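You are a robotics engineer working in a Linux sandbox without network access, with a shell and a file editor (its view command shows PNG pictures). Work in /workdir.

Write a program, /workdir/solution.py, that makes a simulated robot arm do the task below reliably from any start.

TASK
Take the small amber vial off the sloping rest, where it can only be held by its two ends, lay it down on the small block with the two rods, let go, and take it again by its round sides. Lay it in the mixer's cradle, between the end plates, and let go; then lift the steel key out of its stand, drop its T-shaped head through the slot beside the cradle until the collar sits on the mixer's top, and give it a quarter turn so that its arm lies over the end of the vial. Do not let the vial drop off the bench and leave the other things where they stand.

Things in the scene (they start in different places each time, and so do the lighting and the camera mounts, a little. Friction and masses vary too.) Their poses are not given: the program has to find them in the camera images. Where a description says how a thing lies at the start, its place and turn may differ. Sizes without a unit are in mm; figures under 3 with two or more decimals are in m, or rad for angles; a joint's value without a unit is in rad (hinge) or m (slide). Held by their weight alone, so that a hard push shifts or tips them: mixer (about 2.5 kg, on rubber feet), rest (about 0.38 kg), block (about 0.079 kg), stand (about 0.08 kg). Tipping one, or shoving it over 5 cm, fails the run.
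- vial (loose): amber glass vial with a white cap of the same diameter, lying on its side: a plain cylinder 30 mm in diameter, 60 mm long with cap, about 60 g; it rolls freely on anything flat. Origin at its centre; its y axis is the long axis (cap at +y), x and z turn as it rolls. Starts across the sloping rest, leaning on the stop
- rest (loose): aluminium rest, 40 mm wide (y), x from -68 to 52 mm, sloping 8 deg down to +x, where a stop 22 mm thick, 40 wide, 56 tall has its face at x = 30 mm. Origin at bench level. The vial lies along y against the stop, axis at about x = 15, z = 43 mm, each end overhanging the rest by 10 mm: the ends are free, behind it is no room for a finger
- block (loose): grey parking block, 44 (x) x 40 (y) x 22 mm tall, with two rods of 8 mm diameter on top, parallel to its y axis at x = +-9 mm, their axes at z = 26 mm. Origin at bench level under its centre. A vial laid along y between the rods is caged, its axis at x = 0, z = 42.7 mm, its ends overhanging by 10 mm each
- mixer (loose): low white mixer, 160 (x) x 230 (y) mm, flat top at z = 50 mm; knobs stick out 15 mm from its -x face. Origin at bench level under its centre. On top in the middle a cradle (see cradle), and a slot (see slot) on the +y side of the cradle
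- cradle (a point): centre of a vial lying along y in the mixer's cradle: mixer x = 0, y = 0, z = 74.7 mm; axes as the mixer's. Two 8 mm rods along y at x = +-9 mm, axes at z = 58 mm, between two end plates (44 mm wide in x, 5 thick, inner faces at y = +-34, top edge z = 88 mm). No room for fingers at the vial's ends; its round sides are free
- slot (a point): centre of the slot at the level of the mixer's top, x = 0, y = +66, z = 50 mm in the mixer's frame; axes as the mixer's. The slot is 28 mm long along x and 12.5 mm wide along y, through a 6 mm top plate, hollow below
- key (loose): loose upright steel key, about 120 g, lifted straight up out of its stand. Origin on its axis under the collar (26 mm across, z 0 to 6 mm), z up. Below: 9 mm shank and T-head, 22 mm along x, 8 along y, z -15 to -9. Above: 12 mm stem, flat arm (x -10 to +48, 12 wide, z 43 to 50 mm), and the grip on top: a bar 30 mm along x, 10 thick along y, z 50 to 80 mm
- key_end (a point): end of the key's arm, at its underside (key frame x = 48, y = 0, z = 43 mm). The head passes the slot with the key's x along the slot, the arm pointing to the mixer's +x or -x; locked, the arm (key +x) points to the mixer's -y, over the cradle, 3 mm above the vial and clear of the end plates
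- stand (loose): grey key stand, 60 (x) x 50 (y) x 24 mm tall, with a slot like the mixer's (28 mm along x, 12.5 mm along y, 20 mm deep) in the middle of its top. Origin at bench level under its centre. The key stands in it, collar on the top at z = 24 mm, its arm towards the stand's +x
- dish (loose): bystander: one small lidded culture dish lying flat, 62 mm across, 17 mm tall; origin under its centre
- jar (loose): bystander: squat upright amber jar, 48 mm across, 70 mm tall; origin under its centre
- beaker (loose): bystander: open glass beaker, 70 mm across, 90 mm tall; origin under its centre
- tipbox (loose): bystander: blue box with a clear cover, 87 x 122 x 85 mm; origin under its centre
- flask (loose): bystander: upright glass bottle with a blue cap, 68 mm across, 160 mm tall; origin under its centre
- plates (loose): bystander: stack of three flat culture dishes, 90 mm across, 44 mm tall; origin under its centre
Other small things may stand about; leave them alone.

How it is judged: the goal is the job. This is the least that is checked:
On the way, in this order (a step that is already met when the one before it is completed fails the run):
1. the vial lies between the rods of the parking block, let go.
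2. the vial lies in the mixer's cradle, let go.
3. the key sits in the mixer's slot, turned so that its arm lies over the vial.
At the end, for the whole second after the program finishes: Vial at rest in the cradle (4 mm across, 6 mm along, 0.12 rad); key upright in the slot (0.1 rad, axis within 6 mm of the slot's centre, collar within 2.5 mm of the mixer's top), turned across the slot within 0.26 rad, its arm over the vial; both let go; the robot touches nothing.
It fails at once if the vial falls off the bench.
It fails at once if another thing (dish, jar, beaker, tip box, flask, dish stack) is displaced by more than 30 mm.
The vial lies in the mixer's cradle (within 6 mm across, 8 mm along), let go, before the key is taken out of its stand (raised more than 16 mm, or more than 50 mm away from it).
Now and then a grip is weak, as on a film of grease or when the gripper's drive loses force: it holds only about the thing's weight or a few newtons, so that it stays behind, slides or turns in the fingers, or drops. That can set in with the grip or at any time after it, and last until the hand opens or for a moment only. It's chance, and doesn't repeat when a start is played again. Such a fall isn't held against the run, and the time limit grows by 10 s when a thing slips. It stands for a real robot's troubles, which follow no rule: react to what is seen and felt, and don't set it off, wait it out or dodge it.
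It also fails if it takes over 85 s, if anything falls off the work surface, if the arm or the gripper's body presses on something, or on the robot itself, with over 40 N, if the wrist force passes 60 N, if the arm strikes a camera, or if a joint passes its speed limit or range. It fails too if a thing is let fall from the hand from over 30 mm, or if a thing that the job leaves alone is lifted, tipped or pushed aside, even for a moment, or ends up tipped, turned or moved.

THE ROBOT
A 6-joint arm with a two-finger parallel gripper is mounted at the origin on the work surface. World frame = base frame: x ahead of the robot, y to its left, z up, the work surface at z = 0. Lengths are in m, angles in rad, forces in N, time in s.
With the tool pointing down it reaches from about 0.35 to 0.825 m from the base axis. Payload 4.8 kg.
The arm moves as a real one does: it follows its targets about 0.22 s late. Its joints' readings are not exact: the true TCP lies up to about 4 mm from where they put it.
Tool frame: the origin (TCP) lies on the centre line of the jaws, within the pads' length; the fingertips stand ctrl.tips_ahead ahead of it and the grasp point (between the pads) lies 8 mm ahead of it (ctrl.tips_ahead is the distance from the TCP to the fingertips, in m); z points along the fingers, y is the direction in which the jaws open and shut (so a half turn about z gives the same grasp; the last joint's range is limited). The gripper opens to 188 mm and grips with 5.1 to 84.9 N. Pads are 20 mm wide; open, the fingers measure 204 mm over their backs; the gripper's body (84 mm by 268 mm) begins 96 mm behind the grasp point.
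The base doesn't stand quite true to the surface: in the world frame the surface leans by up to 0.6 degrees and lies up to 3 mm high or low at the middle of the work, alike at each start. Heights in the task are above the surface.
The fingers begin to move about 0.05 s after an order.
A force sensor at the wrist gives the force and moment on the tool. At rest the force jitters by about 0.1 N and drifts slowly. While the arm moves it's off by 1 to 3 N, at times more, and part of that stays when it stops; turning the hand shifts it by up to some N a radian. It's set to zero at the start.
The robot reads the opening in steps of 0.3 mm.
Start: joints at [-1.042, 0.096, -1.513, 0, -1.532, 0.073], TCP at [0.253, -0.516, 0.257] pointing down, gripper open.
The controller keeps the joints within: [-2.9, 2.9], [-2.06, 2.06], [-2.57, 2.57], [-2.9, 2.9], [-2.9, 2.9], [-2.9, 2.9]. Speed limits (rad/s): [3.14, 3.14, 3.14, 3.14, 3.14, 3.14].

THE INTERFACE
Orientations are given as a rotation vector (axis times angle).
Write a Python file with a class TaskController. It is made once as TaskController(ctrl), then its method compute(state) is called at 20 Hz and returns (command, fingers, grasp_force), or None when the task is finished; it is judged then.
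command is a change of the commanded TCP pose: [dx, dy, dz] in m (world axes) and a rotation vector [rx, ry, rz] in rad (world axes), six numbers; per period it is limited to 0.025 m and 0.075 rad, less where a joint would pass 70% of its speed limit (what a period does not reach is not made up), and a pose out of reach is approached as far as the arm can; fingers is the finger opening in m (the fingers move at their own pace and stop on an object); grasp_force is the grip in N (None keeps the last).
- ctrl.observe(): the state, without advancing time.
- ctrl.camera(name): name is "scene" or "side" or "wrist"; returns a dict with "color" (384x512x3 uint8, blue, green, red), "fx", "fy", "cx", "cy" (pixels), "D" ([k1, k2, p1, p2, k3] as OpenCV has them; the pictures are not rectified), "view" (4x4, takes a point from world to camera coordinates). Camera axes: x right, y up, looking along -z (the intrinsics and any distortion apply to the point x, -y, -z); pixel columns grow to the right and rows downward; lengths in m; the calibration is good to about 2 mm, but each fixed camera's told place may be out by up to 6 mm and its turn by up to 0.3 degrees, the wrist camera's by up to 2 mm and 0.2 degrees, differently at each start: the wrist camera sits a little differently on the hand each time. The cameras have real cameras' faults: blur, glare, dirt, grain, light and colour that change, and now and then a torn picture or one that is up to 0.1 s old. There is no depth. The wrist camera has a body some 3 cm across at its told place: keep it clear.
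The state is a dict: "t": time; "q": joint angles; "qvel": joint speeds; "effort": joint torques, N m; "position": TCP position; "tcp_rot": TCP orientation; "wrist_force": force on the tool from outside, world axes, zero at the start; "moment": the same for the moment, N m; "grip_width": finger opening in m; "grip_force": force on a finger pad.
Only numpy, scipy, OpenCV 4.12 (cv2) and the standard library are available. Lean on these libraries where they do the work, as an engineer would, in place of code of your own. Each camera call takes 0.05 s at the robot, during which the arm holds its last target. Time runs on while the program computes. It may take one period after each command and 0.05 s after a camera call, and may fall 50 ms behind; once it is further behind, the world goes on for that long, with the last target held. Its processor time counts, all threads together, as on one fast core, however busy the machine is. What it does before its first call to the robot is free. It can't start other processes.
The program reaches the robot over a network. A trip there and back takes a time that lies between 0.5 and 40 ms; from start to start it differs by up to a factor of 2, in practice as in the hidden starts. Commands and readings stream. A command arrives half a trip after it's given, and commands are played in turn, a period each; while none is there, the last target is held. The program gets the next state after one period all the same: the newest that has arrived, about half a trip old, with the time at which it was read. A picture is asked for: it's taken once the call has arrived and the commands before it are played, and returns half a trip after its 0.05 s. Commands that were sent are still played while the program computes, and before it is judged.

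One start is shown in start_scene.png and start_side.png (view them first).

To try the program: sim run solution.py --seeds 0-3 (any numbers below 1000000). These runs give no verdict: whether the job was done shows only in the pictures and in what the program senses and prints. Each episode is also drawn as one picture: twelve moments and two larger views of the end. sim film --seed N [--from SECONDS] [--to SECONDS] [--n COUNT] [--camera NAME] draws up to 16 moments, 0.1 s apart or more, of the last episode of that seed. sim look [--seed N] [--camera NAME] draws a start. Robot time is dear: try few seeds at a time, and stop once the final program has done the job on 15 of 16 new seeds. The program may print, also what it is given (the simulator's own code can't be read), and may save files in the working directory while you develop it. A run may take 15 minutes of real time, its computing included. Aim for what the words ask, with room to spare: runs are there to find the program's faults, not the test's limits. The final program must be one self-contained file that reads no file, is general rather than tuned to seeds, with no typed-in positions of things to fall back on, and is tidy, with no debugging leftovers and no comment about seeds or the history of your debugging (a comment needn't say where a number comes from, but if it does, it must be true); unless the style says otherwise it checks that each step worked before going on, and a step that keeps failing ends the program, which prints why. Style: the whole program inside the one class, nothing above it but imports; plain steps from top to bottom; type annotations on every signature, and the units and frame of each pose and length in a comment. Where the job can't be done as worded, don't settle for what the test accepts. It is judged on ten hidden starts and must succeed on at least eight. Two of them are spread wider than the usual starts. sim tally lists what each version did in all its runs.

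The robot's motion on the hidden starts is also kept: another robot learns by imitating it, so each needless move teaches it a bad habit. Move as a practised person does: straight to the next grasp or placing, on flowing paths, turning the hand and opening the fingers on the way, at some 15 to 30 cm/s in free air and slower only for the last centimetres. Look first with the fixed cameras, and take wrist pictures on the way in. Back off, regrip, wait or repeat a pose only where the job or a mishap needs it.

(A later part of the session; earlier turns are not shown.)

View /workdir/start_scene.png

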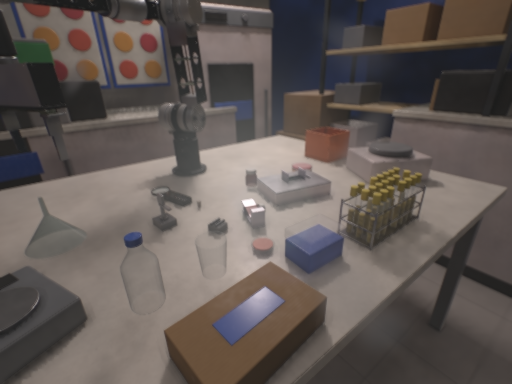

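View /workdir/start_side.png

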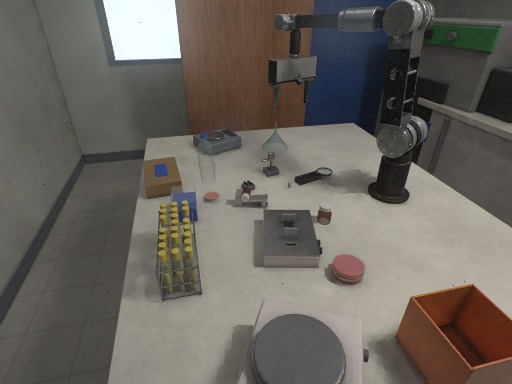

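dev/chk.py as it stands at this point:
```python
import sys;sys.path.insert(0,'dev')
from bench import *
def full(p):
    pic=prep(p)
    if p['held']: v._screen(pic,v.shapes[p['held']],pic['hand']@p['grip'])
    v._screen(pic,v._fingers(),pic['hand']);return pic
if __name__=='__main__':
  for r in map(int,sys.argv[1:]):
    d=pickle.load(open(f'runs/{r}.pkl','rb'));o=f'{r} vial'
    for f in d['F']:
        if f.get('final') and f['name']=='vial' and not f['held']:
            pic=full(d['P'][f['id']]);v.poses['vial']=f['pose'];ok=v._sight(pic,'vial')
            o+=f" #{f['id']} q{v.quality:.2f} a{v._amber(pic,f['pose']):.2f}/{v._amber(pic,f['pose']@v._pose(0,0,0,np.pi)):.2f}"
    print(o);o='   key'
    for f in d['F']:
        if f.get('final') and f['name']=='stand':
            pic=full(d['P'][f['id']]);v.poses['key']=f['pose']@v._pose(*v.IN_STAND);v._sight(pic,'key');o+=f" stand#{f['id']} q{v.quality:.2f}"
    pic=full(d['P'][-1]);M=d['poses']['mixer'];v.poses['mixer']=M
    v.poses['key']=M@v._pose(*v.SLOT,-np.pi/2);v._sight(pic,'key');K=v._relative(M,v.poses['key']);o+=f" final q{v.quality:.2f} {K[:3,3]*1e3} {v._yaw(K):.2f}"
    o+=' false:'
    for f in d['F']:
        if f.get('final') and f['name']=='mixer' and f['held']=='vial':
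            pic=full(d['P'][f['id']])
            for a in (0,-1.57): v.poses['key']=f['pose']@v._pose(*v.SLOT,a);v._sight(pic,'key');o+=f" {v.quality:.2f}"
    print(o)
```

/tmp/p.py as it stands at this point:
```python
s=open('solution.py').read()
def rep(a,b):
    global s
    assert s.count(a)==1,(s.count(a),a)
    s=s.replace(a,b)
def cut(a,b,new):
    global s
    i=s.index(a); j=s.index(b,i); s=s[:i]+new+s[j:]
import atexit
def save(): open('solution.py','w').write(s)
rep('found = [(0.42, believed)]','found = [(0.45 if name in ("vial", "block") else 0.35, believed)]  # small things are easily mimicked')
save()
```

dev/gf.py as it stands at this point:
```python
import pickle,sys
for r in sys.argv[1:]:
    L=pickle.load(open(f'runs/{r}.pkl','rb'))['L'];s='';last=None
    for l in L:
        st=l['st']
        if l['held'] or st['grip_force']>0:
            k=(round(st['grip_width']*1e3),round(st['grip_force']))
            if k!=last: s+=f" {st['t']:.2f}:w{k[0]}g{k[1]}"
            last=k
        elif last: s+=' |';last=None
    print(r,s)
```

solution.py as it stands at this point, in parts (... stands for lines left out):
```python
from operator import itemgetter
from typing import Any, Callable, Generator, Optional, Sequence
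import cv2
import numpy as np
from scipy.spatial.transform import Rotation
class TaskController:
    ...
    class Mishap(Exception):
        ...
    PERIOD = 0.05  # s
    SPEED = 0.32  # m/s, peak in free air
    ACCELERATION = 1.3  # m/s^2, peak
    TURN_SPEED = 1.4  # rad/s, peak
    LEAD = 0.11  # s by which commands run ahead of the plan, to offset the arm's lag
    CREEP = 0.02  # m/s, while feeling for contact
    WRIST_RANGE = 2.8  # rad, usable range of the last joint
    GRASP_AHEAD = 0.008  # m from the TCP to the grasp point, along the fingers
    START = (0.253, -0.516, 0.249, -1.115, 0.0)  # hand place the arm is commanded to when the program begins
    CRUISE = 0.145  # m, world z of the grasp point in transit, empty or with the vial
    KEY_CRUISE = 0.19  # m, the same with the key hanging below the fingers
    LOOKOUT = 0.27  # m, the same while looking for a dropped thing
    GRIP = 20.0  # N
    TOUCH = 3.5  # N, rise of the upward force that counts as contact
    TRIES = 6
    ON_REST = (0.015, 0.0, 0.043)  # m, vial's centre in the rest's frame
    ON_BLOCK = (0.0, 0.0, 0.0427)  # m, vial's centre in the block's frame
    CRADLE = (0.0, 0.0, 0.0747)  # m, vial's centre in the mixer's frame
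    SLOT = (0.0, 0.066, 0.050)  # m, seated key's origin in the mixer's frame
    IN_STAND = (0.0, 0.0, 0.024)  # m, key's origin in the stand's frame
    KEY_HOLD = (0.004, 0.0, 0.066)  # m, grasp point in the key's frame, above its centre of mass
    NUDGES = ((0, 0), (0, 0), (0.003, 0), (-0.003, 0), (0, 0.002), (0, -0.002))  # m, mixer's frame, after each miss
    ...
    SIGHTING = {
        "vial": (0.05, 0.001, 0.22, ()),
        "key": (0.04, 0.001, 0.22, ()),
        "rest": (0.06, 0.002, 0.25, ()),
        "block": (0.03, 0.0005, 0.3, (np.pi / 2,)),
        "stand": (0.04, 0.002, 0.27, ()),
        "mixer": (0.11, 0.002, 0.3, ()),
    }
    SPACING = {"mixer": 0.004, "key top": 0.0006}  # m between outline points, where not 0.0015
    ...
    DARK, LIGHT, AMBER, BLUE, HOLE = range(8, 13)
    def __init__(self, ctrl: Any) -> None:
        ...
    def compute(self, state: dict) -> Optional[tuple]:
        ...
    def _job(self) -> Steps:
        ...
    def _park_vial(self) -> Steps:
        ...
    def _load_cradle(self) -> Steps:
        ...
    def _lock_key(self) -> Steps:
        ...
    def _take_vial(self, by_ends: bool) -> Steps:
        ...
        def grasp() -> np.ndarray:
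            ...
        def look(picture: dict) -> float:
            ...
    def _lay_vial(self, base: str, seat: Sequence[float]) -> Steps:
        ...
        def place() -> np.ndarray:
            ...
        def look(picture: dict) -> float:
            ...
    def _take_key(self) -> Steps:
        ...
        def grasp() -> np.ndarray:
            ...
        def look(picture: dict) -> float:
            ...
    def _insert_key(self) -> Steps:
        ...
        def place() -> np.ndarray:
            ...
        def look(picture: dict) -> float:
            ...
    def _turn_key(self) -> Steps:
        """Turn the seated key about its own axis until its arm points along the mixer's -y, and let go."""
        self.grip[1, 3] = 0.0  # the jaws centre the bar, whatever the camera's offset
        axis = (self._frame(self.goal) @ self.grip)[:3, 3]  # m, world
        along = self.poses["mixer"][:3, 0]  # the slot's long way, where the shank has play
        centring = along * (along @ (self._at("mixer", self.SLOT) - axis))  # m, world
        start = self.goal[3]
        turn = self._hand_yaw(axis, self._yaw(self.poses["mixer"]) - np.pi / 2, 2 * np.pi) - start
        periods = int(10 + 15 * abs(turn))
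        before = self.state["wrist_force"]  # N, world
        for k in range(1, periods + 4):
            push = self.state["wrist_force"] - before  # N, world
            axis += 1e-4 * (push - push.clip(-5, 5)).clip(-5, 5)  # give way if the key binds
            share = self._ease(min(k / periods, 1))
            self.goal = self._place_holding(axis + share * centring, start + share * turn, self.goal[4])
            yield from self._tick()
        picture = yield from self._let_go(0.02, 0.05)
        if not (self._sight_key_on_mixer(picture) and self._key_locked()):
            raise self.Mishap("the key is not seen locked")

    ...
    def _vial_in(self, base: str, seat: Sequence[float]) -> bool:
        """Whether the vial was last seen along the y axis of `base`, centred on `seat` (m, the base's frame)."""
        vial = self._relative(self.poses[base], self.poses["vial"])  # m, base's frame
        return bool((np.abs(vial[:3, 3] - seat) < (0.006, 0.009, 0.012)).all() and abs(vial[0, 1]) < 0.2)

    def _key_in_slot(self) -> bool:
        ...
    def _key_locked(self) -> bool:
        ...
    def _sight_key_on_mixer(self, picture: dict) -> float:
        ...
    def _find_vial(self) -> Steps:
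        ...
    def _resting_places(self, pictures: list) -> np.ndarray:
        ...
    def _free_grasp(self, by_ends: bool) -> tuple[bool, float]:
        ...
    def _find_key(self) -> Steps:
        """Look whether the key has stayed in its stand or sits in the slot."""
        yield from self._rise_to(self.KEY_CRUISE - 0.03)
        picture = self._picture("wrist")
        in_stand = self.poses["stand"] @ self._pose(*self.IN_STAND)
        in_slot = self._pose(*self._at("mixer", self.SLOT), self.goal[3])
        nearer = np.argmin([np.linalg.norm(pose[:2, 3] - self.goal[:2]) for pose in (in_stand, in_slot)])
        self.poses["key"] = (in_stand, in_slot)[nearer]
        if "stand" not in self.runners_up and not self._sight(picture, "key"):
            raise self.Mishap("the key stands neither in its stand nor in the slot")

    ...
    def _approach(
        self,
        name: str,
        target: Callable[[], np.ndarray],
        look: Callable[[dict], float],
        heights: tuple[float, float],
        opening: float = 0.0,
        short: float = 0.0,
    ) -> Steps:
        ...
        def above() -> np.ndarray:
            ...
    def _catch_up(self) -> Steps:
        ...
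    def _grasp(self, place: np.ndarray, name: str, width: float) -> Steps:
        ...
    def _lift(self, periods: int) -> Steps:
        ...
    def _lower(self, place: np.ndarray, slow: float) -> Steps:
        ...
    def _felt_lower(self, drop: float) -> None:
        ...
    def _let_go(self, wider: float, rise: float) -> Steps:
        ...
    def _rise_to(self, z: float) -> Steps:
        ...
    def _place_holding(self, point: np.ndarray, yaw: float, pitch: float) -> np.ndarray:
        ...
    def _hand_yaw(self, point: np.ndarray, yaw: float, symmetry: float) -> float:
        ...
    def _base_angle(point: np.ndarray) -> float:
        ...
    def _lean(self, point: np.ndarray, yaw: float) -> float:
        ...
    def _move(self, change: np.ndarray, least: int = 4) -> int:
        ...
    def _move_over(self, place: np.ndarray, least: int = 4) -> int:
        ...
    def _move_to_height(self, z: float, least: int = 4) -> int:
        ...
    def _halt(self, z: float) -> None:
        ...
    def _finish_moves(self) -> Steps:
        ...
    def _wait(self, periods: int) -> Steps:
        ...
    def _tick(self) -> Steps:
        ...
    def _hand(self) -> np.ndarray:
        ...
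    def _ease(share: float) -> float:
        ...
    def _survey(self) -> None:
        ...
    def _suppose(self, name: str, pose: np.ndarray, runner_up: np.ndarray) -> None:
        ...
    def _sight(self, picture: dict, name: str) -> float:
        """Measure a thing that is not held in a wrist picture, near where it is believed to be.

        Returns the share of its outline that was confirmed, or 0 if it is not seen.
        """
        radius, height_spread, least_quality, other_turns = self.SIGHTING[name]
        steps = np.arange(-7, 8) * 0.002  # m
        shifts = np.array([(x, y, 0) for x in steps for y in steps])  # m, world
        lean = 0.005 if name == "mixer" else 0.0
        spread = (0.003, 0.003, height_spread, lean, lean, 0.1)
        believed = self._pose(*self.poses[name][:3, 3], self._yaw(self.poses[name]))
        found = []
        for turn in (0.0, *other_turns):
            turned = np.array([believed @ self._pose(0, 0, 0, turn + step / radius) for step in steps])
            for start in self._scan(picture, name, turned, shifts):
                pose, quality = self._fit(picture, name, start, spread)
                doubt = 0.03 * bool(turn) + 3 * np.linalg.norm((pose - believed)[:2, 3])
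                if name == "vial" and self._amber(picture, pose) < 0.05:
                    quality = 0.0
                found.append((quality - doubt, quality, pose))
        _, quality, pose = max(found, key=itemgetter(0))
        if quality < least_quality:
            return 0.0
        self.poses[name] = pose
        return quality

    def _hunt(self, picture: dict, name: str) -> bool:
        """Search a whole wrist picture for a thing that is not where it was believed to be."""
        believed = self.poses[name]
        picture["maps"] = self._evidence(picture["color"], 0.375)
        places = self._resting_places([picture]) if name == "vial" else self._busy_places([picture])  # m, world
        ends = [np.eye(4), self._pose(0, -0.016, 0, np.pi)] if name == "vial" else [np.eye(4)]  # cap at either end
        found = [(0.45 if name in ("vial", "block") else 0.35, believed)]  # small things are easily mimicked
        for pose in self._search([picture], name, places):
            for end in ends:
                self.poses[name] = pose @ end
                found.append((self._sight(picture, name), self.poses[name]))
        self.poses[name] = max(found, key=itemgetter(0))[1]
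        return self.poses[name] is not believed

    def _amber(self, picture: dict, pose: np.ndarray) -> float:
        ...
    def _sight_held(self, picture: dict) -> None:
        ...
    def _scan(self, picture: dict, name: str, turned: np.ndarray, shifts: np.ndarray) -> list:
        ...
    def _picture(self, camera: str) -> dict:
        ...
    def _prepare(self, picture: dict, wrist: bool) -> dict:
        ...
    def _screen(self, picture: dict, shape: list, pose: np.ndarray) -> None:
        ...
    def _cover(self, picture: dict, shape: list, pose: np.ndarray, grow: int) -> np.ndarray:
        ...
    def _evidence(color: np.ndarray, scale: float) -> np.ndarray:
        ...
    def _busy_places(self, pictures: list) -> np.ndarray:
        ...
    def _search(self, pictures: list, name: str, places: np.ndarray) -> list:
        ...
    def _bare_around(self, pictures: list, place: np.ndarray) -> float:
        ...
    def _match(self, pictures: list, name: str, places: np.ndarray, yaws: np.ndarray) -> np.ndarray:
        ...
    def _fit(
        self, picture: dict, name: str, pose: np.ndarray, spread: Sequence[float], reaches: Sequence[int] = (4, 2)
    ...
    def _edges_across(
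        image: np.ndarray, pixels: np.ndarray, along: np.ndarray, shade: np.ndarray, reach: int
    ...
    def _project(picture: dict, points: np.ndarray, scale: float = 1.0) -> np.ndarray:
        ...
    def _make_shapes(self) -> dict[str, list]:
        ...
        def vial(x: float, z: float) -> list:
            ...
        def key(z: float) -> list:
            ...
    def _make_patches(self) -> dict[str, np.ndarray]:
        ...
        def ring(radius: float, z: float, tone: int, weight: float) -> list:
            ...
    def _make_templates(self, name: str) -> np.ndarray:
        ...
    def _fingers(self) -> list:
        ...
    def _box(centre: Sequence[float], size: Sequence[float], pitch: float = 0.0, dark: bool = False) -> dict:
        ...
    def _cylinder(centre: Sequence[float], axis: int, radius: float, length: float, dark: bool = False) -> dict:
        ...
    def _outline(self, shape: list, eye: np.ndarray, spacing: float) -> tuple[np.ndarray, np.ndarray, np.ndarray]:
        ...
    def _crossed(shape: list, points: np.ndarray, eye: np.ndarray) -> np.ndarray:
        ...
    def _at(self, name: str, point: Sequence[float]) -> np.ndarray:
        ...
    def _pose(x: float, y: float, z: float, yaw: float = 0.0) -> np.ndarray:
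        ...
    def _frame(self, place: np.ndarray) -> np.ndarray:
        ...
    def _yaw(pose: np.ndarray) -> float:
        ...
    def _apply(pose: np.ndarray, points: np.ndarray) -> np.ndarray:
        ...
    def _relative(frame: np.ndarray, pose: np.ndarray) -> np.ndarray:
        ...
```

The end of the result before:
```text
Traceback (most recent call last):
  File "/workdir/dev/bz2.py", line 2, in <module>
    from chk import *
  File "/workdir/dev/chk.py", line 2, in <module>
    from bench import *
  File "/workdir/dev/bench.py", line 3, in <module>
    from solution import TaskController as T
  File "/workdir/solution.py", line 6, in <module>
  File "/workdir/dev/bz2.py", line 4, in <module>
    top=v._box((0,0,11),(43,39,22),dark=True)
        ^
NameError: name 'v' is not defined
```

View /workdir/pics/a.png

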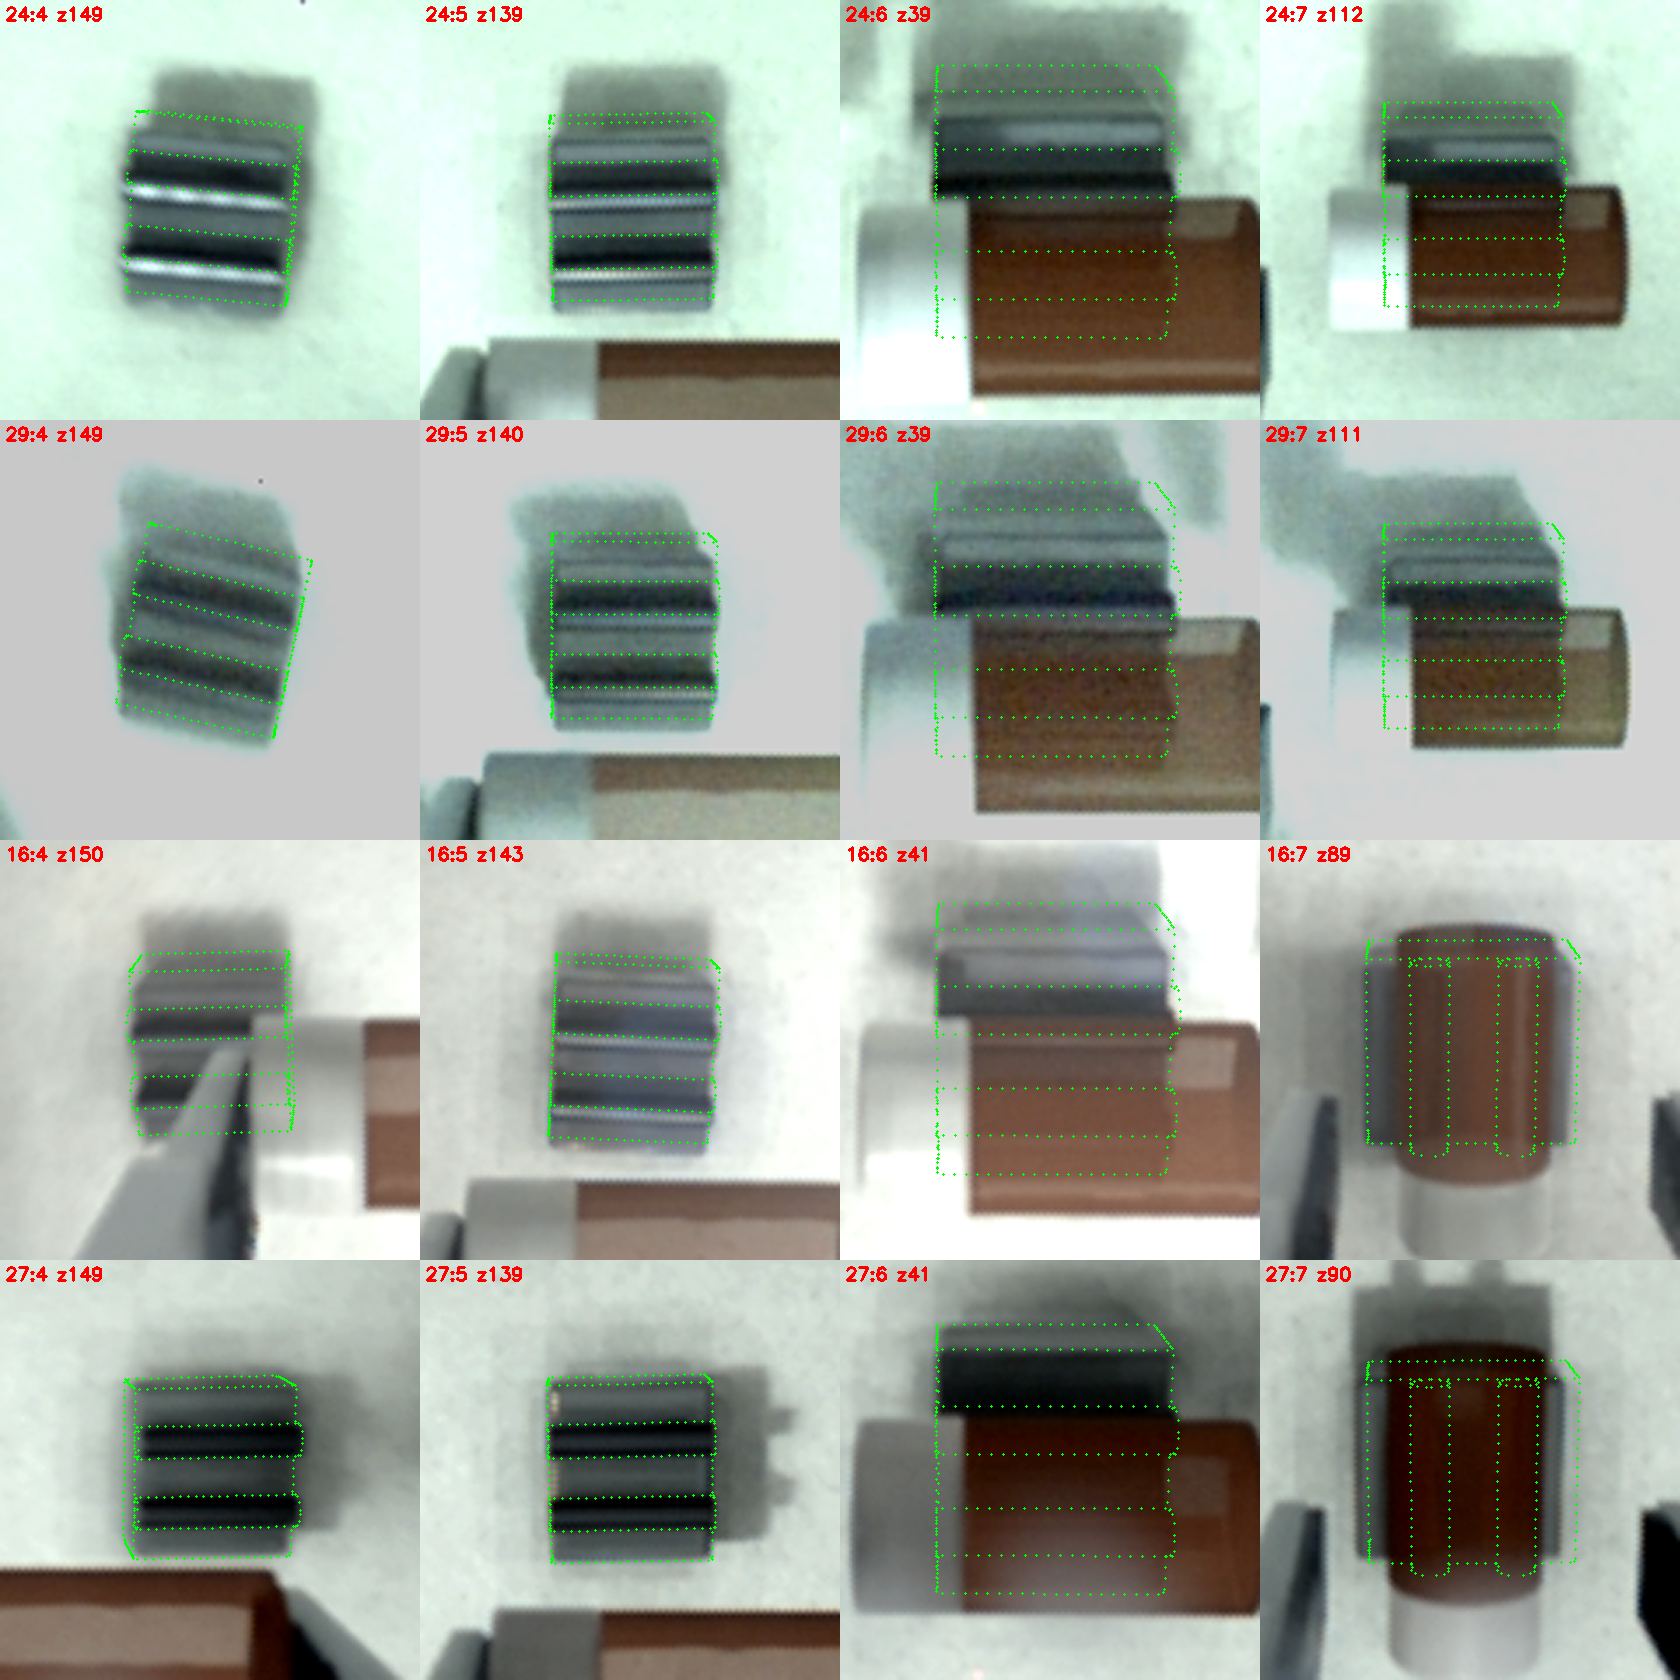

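```bash
cd /workdir && export OMP_NUM_THREADS=1 OPENBLAS_NUM_THREADS=1; mv dev/bz2.py dev/blk2.py; rm -rf dev/__pycache__; python3 dev/blk2.py 10 11 12 13 14 16 17 18 19 20 21 23 24 25 26 27 28 29
```

View /workdir/pics/a.png

```text
10 ['-1.1:0.48', '-0.4:0.51', '4.0:0.40']
11 ['-5.4:0.45', '-0.9:0.48', '4.9:0.41']
12 ['-4.8:0.50', '0.3:0.59', '5.4:0.32']
13 ['-1.6:0.53', '-0.1:0.53', '3.0:0.44']
14 ['-5.8:0.70', '-0.1:0.85', '5.4:0.53']
16 ['-3.5:0.52', '0.8:0.46', '2.8:0.56']
17 ['-6.5:0.51', '-0.1:0.47', '4.6:0.40']
18 ['-4.3:0.42', '0.6:0.37', '1.5:0.31']
19 ['-4.8:0.45', '0.2:0.61', '2.6:0.44']
20 ['-4.0:0.28', '0.3:0.40', '2.8:0.32']
21 ['-4.3:0.46', '-0.1:0.50', '4.9:0.44']
23 ['-4.5:0.35', '0.1:0.57', '2.5:0.37']
24 ['-4.9:0.49', '-0.2:0.33', '2.7:0.46']
25 ['-3.0:0.50', '-1.6:0.41', '2.7:0.47']
26 ['-5.8:0.36', '-0.9:0.45', '4.5:0.29']
27 ['-5.1:0.42', '-0.2:0.56', '2.1:0.37']
28 ['-5.8:0.60', '-1.1:0.61', '5.1:0.38']
29 ['-4.9:0.39', '2.7:0.49', '2.8:0.49']
```

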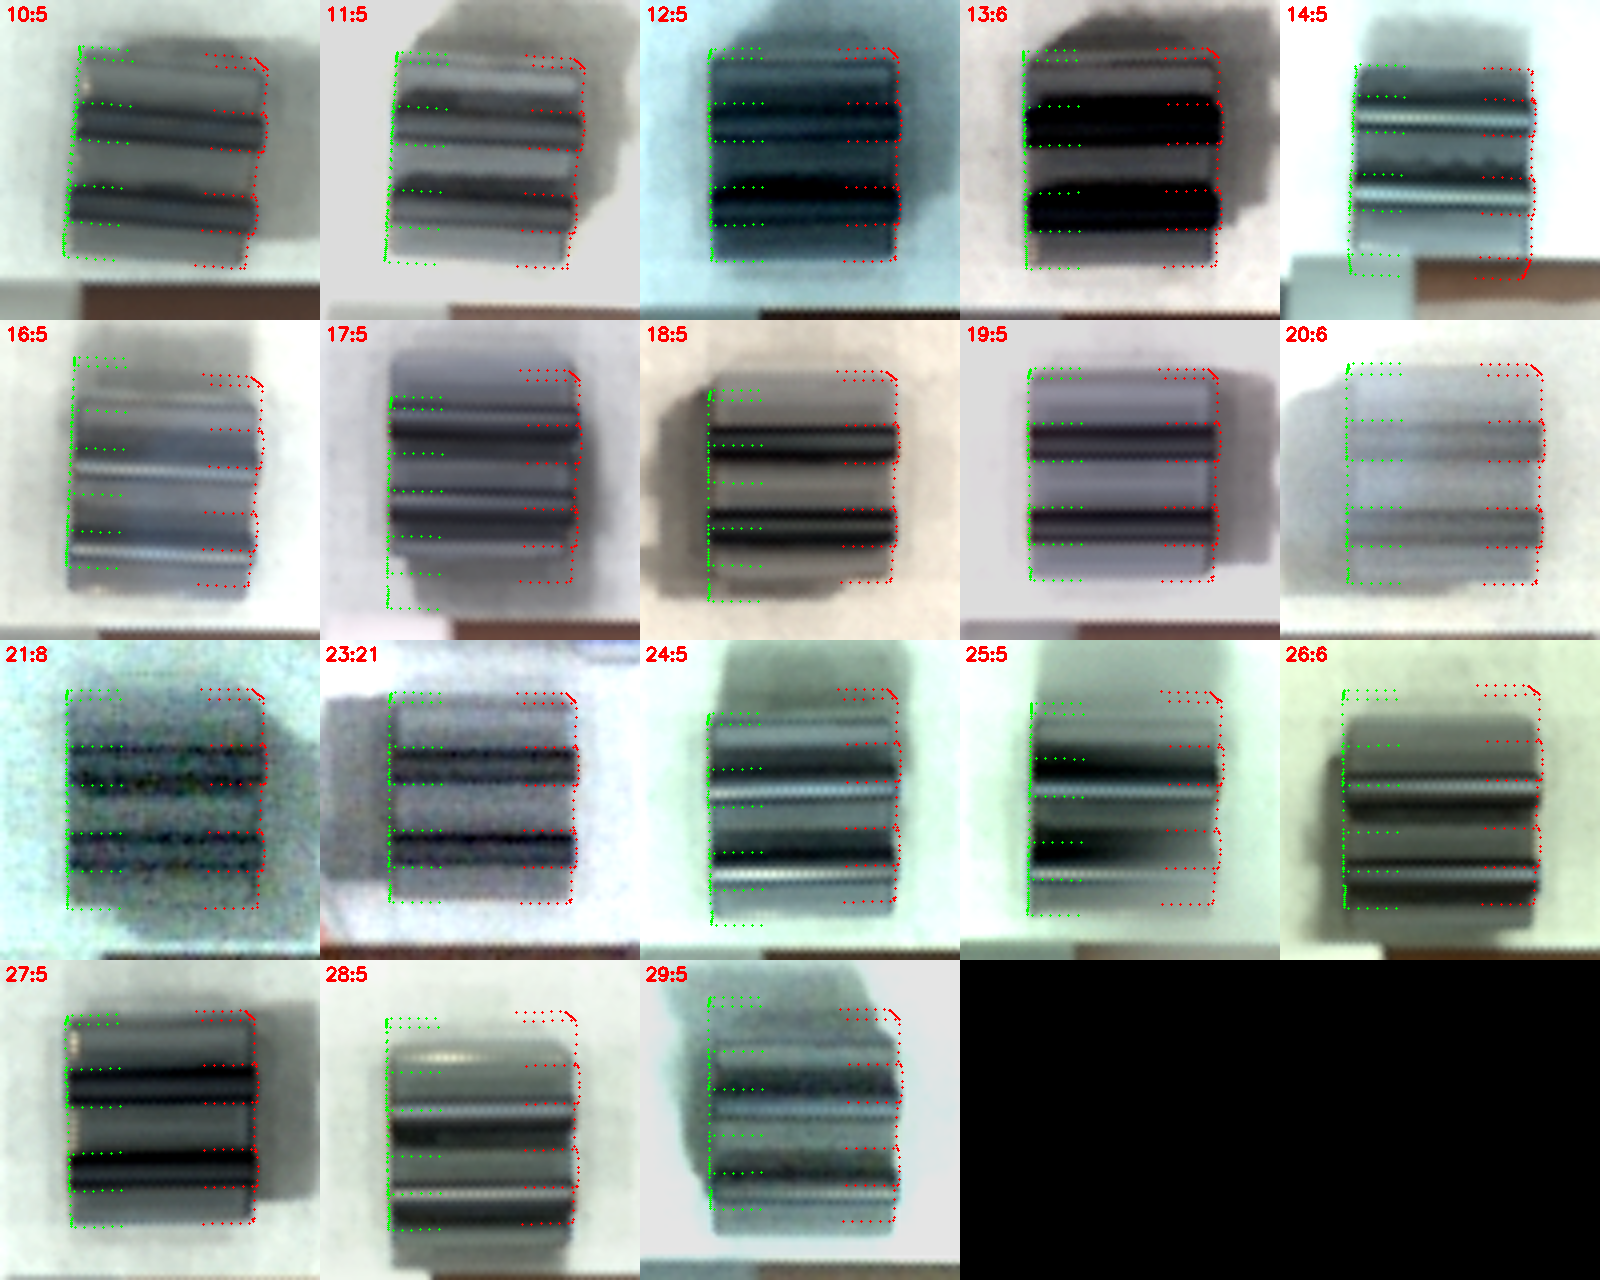

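```bash
cd /workdir && export OMP_NUM_THREADS=1 OPENBLAS_NUM_THREADS=1; cat > dev/prof.py <<'E'
import sys;sys.path.insert(0,'dev')
from chk import *
xs=np.arange(-80,81)*.0005
def load(r):
    d=pickle.load(open(f'runs/{r}.pkl','rb'));F=[f for f in d['F'] if f.get('final') and f['q']>0]
    b=[f for f in F if f['name']=='block'][-1];p=d['P'][b['id']];pic=full(p);P=b['pose']
    if (P[:3,0]@p['hand'][:3,0])<0: P=P@v._pose(0,0,0,np.pi)
    return pic,P
def strip(pic,P,ys=np.arange(-15,16)*.001):
    pts=np.stack(np.broadcast_arrays(xs[None],ys[:,None],.029),-1)
    return cv2.remap(pic['root'],v._project(pic,v._apply(P,pts)).astype(np.float32),None,cv2.INTER_CUBIC)
if __name__=='__main__':
  ims=[]
  for r in map(int,sys.argv[1:]):
    pic,P=load(r);S=strip(pic,P);f=2*np.log(S.mean(axis=(0,2)))
    im=np.full((260,161*3,3),255,np.uint8);W=strip(pic,P,np.arange(-52,53)*.0005)**2
    im[:105]=cv2.resize(np.clip(W*220/np.percentile(W,90),0,255),(483,105))
    for x in range(-40,41,5): cv2.line(im,(241+x*6,105),(241+x*6,260),(220,220,220))
    for x in (-9,9): cv2.line(im,(241+x*6,95),(241+x*6,260),(0,0,255))
    cv2.polylines(im,[np.c_[np.arange(161)*3+1,110+(f.max()-f)/np.ptp(f)*145].astype(np.int32)],0,(0,0,0))
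    cv2.putText(im,f"{r} {np.ptp(f):.1f}",(5,250),0,.6,(255,0,0),2);ims.append(im)
  ims+=[0*ims[0]]*(-len(ims)%3)
  cv2.imwrite('pics/a.png',np.vstack([np.hstack(ims[i:i+3]) for i in range(0,len(ims),3)]))
E
python3 dev/prof.py 10 11 12 13 14 16 17 18 19 20 21 23 24 25 26 27 28 29
```

View /workdir/pics/a.png

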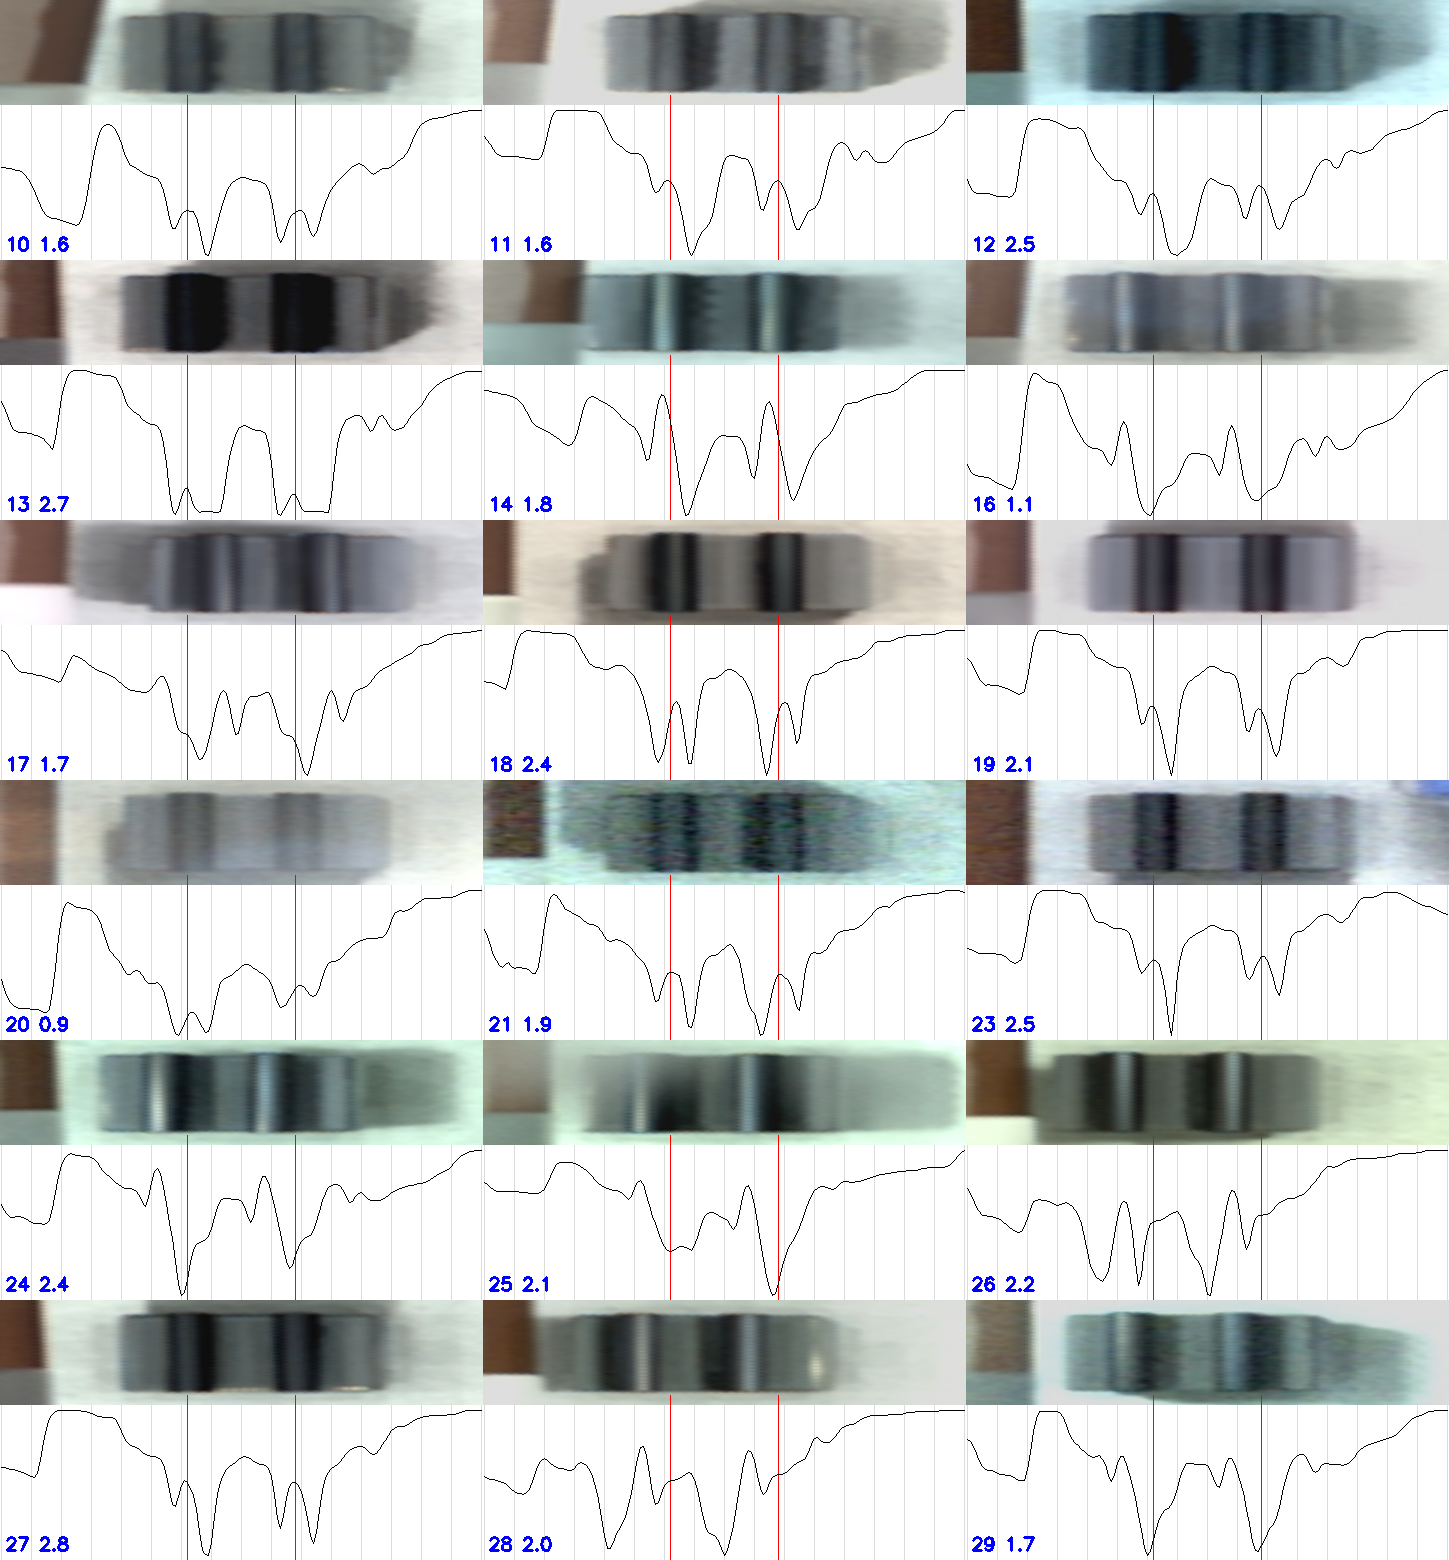

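```bash
cd /workdir && export OMP_NUM_THREADS=1 OPENBLAS_NUM_THREADS=1; cat /tmp/lib.py - > /tmp/p.py <<'E'
rep('''        self.poses[name] = pose
        return quality
''','''        self.poses[name] = self._centre_on_rods(picture, pose) if name == "block" else pose
        return quality

    def _centre_on_rods(self, picture: dict, block: np.ndarray) -> np.ndarray:
        """Correct the block's pose (m, world) across its rods, whose shadows mislead the outline's fit.

        In any light the crown of each rod shows as a thin light line between two dark ones.
        """
        crowns = np.mgrid[-40:41, -6:7, 0:1].T[0] * (0.0005, 0.002, 0) + (0, 0, 0.029)  # m, block's frame
        pixels = self._project(picture, self._apply(block, crowns)).astype(np.float32)
        light = np.log(cv2.remap(picture["root"], pixels, None, cv2.INTER_CUBIC).mean(axis=(0, 2)) + 1)
        clear = cv2.remap(picture["clear"], pixels + 80, None, cv2.INTER_NEAREST).mean(axis=0)
        flanks = np.maximum(light[:-10], light[10:])  # 2.5 mm to either side
        ridge = (light[5:-5] - flanks) * (clear[5:-5] > 0.5)
        pair = np.minimum(ridge[:-36], ridge[36:])  # the rods are 18 mm apart
        best = (3 * pair + ridge[:-36] + ridge[36:] - 0.15 * (flanks[:-36] + flanks[36:])).argmax()
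        self.dbg = pair[best]
        return block @ self._pose(0.0005 * (best - 17) * (pair[best] > 0.003), 0, 0)
''')
save()
E
python3 /tmp/p.py; cat > dev/rod.py <<'E'
import sys;sys.path.insert(0,'dev')
from prof import *
for r in map(int,sys.argv[1:]):
    pic,P=load(r);o=f'{r}'
    for x in (0,-.003,.003):
        Q=v._centre_on_rods(pic,P@v._pose(x,0,0,x*8));o+=f" {v._relative(P,Q)[0,3]*1e3:5.1f} ({v.dbg:.3f})"
    T=v._centre_on_rods(pic,P);v._centre_on_rods(pic,P@v._pose(0,0,0,np.pi/2));o+=f' turned {v.dbg:.3f} | earlier:'
    d=pickle.load(open(f'runs/{r}.pkl','rb'))
    for f in [f for f in d['F'] if f.get('final') and f['q']>0 and f['name']=='block'][:-1]:
        Q=v._centre_on_rods(full(d['P'][f['id']]),f['pose']);o+=f" {v._relative(T,f['pose'])[0,3]*1e3:.1f}->{v._relative(T,Q)[0,3]*1e3:.1f} ({v.dbg:.3f})"
    print(o)
E
python3 dev/rod.py 10 11 12 13 14 16 17 18 19 20 21 23 24 25 26 27 28 29
```

```text
10   0.5 (0.087)   0.5 (0.088)   0.5 (0.080) turned -0.005 | earlier: 8.4->8.4 (0.000)
11   0.0 (0.058)  -0.0 (0.049)   0.0 (0.061) turned -0.002 | earlier: 3.6->3.6 (0.000)
12   0.0 (0.139)  -0.0 (0.125)   0.0 (0.149) turned -0.004 | earlier: 0.4->0.4 (0.153)
13   0.0 (0.120)  -0.0 (0.111)   0.0 (0.120) turned 0.004 | earlier: 2.0->2.0 (-0.005) 0.2->0.2 (0.105)
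14  -1.5 (0.368)  -1.5 (0.363)  -1.5 (0.358) turned 0.001 | earlier: 7.4->1.4 (0.179)
16  -5.0 (0.148)  -5.0 (0.148)  -5.0 (0.143) turned -0.002 | earlier:
17   5.5 (0.144)   5.5 (0.144)   5.5 (0.132) turned -0.000 | earlier: -3.3->-9.8 (0.067)
18   0.5 (0.275)   0.5 (0.256)   0.5 (0.264) turned -0.003 | earlier:
19   0.5 (0.081)   0.5 (0.070)   0.5 (0.075) turned -0.002 | earlier: -0.7->-0.7 (0.102)
20   0.5 (0.030)   0.5 (0.032)   0.5 (0.029) turned -0.003 | earlier: -1.7->-1.7 (0.032)
21   0.5 (0.177)   0.5 (0.174)   0.5 (0.162) turned 0.017 | earlier: -0.9->-0.4 (0.170)
23   0.5 (0.091)   0.5 (0.082)   0.5 (0.095) turned 0.005 | earlier: -27.5->-27.5 (0.085) -23.1->-23.1 (-0.002) 2.2->2.2 (0.223) 2.3->1.8 (0.247) 2.3->1.8 (0.247) 2.3->1.8 (0.248) 2.6->3.1 (0.127) 1.2->1.2 (0.142)
24  -5.0 (0.260)  -5.0 (0.249)  -5.0 (0.262) turned -0.005 | earlier: 5.1->-0.4 (0.349)
25  -5.0 (0.102)  -5.0 (0.109)  -5.0 (0.092) turned -0.026 | earlier: 6.0->0.5 (0.122)
26  -5.0 (0.410)  -5.0 (0.390)  -5.0 (0.405) turned 0.000 | earlier: -6.4->0.1 (0.416) 4.9->-0.1 (0.359)
27   0.0 (0.175)  -0.0 (0.174)   0.0 (0.158) turned -0.002 | earlier: 0.0->0.0 (0.063)
28  -5.0 (0.284)  -5.0 (0.274)  -5.0 (0.277) turned 0.002 | earlier: 4.7->-0.3 (0.304)
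29  -5.0 (0.101)  -5.0 (0.099)  -5.0 (0.098) turned 0.002 | earlier: 5.4->11.8 (0.071)
```

```bash
cd /workdir && export OMP_NUM_THREADS=1 OPENBLAS_NUM_THREADS=1; cat /tmp/lib.py - > /tmp/p.py <<'E'
rep('''        self.poses[name] = self._centre_on_rods(picture, pose) if name == "block" else pose
''','''        self.poses[name] = pose
''')
rep('''block: np.ndarray) -> np.ndarray:''','''block: np.ndarray) -> tuple[np.ndarray, float]:''')
rep('''thin light line between two dark ones.
''','''thin light line between two dark ones. Also returns
        the contrast of these lines, up to 0.1.
''')
rep('np.mgrid[-40:41,','np.mgrid[-44:45,')
rep('''        self.dbg = pair[best]
        return block @ self._pose(0.0005 * (best - 17) * (pair[best] > 0.003), 0, 0)
''','''        contrast = float(np.clip(pair[best], 0, 0.1))
        return block @ self._pose(0.0005 * (best - 21) * (contrast > 0.005), 0, 0), contrast
''')
rep('''                doubt = 0.03 * bool(turn) + 3 * np.linalg.norm((pose - believed)[:2, 3])
''','''                if name == "block":
                    pose, contrast = self._centre_on_rods(picture, pose)
                    quality += contrast - 0.03
                doubt = 0.03 * bool(turn) + 3 * np.linalg.norm((pose - believed)[:2, 3])
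''')
# key: centring before release
cut('''        along = self.poses["mixer"][:3, 0]''','''        start = self.goal[3]''','')
rep('''            share = self._ease(min(k / periods, 1))
            self.goal = self._place_holding(axis + share * centring, start + share * turn, self.goal[4])
            yield from self._tick()
''','''            self.goal = self._place_holding(axis, start + turn * self._ease(min(k / periods, 1)), self.goal[4])
            yield from self._tick()
        picture = self._picture("wrist")
        if self._sight(picture, "mixer"):
            aside = self._relative(self.poses["mixer"], picture["hand"] @ self.grip)[0, 3]  # m, mixer's frame
            if abs(aside) > 0.0015:  # the shank has play along the slot
                yield from self._wait(self._move(np.r_[-aside * self.poses["mixer"][:2, 0], 0, 0, 0]) + 2)
''')
rep('''        if not (self._sight_key_on_mixer(picture) and self._key_locked()):
''','''        _, quality = self._fit(picture, "key top", self.poses["key"], (0.002, 0.002, 0.002, 0, 0, 0.02))
        if quality < 0.2 or not self._key_locked():
''')
rep('''"""Turn the seated key about its own axis until its arm points along the mixer's -y, and let go."""''','''"""Turn the seated key until its arm points along the mixer's -y, centre it in the slot and let go."""''')
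rep('''if "stand" not in self.runners_up and not self._sight(picture, "key"):''','''if "stand" not in self.runners_up and not self._sight_key_on_mixer(picture):''') if 0 else None
rep('(0.006, 0.009, 0.012)','(0.008, 0.009, 0.012)')
save()
E
python3 /tmp/p.py; cat > dev/rod.py <<'E'
import sys;sys.path.insert(0,'dev')
from prof import *
for r in map(int,sys.argv[1:]):
    pic,P=load(r);o=f'{r}';T,_=v._centre_on_rods(pic,P)
    for x in (-.009,-.005,.005,.009):
        Q,c=v._centre_on_rods(pic,T@v._pose(x,0,0));o+=f" {v._relative(T,Q)[0,3]*1e3:5.1f}"
    o+=' | sight'
    for k in range(8):
        v.poses['block']=T@v._pose(*rng.uniform(-.01,.01,2),0,rng.uniform(-.3,.3)+(k>5)*np.pi/2);q=v._sight(pic,'block');E=v._relative(T,v.poses['block'])
        o+=f" {E[0,3]*1e3:.0f}/{E[1,3]*1e3:.0f}/{np.degrees(np.arctan(E[1,0]/E[0,0])):.0f}({q:.2f})"
    print(o)
E
python3 dev/rod.py 10 11 12 13 14 16 17 18 19 20 21 23 24 25 26 27 28 29
```

```text
10  -0.0  -0.0  -0.0  -0.0 | sight -0/-0/-0(0.73) -0/-0/-0(0.73) -0/-0/-0(0.72) -0/-0/-0(0.72) -0/-0/-0(0.72) -0/0/0(0.72) -0/-0/0(0.73) -0/-0/0(0.73)
11   0.0   0.0   0.0   0.0 | sight -0/0/-0(0.67) -0/-0/0(0.68) -0/-0/-0(0.67) -0/-0/0(0.68) -0/-0/-0(0.68) -0/0/-0(0.67) -0/0/-0(0.68) -0/0/-0(0.68)
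12   0.0   0.0   0.0   0.0 | sight -0/-0/-0(0.73) 0/-0/0(0.55) -0/0/-0(0.73) -0/-0/-0(0.74) -0/-0/-0(0.73) -0/-0/0(0.73) -0/0/-0(0.73) -0/0/-0(0.73)
13   0.0   0.0   0.0   0.0 | sight -0/-0/-0(0.64) -0/0/0(0.65) -0/-0/0(0.65) -0/-0/-0(0.64) -0/-0/0(0.65) -0/-0/0(0.65) -0/-0/0(0.65) -0/-0/-0(0.65)
14   0.0   0.0   0.0   0.0 | sight 0/-0/0(0.59) 0/-0/0(0.59) 0/-0/1(0.54) 0/0/0(0.60) 0/0/0(0.60) 0/0/0(0.59) 0/-0/1(0.54) 0/-0/1(0.54)
16   0.0   0.0   0.0   0.0 | sight -0/0/0(0.70) -0/0/-0(0.69) -0/0/-0(0.69) -0/0/-0(0.70) -0/0/-0(0.69) 0/0/-0(0.70) 0/-0/0(0.69) 0/-0/0(0.69)
17   0.0   0.0   0.0   0.0 | sight -0/-0/-0(0.69) -0/-0/-0(0.69) 0/-0/-0(0.69) -0/0/-0(0.69) -0/0/0(0.75) 0/-0/0(0.69) -0/-0/-0(0.68) -0/-0/-0(0.68)
18   0.0   0.0   0.0   0.0 | sight -0/-0/-0(0.74) -0/-0/0(0.74) -0/-0/0(0.74) -0/-0/0(0.74) -0/-0/-0(0.74) -0/-0/-0(0.73) -0/0/0(0.74) -0/0/0(0.73)
19  -0.0  -0.0  -0.0  -0.0 | sight -0/-0/0(0.73) -0/-0/0(0.73) -0/-0/0(0.72) -0/-0/0(0.73) -0/-0/0(0.73) -0/-0/0(0.73) -0/0/0(0.73) -0/0/0(0.73)
20   0.0   0.0   0.0   0.0 | sight -0/0/0(0.61) -0/-0/0(0.62) -0/0/0(0.61) -0/0/-0(0.62) -0/-0/0(0.62) -0/-0/-0(0.62) -0/0/0(0.61) -0/0/0(0.61)
21   0.0   0.0   0.0   0.0 | sight -0/-0/0(0.76) -0/-0/0(0.76) -0/0/0(0.76) -0/0/0(0.76) -0/0/-0(0.76) -0/0/0(0.77) -0/0/-0(0.77) -0/0/-0(0.77)
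23   0.0   0.0   0.0   0.0 | sight -0/-0/0(0.70) -0/0/0(0.70) -0/-0/-0(0.71) -0/-0/0(0.71) -0/0/0(0.70) -0/0/0(0.70) -0/0/0(0.70) -0/-0/0(0.70)
24  -0.0  -0.0  -0.0  -0.0 | sight -0/-0/-0(0.67) -0/0/-0(0.68) -0/-0/-0(0.68) -0/-0/-0(0.68) -0/-0/-0(0.68) -0/-0/0(0.68) -0/0/-0(0.67) -0/0/-0(0.68)
25   0.0   0.0   0.0   0.0 | sight -0/0/0(0.63) -0/-0/0(0.63) -0/0/-0(0.63) -0/-0/0(0.63) -0/-0/0(0.63) -0/0/0(0.63) -0/-0/0(0.63) -0/-0/0(0.63)
26   0.0   0.0   0.0   0.0 | sight -0/0/0(0.65) -0/0/0(0.65) -0/0/0(0.64) -0/0/0(0.64) -0/0/0(0.64) 0/-0/-0(0.57) -0/0/0(0.64) -0/0/0(0.64)
27   0.0   0.0   0.0   0.0 | sight -0/-0/0(0.83) -0/-0/0(0.83) -0/-0/0(0.83) -0/-0/0(0.83) -0/-0/0(0.83) -0/-0/0(0.83) -0/-0/0(0.83) -0/-0/0(0.83)
28   0.0   0.0   0.0   0.0 | sight 0/-0/-0(0.66) -0/0/0(0.63) -0/-0/-0(0.66) -0/-0/0(0.66) -0/-0/0(0.66) -0/-0/-0(0.66) 0/-0/0(0.66) 0/-0/0(0.66)
29   0.0   0.0   0.0   0.0 | sight 0/-0/0(0.55) -0/-0/-0(0.47) -0/-0/0(0.48) 0/-0/-0(0.47) -0/-0/0(0.48) -0/-0/-0(0.47) -0/-0/-0(0.47) -0/0/-0(0.47)
```

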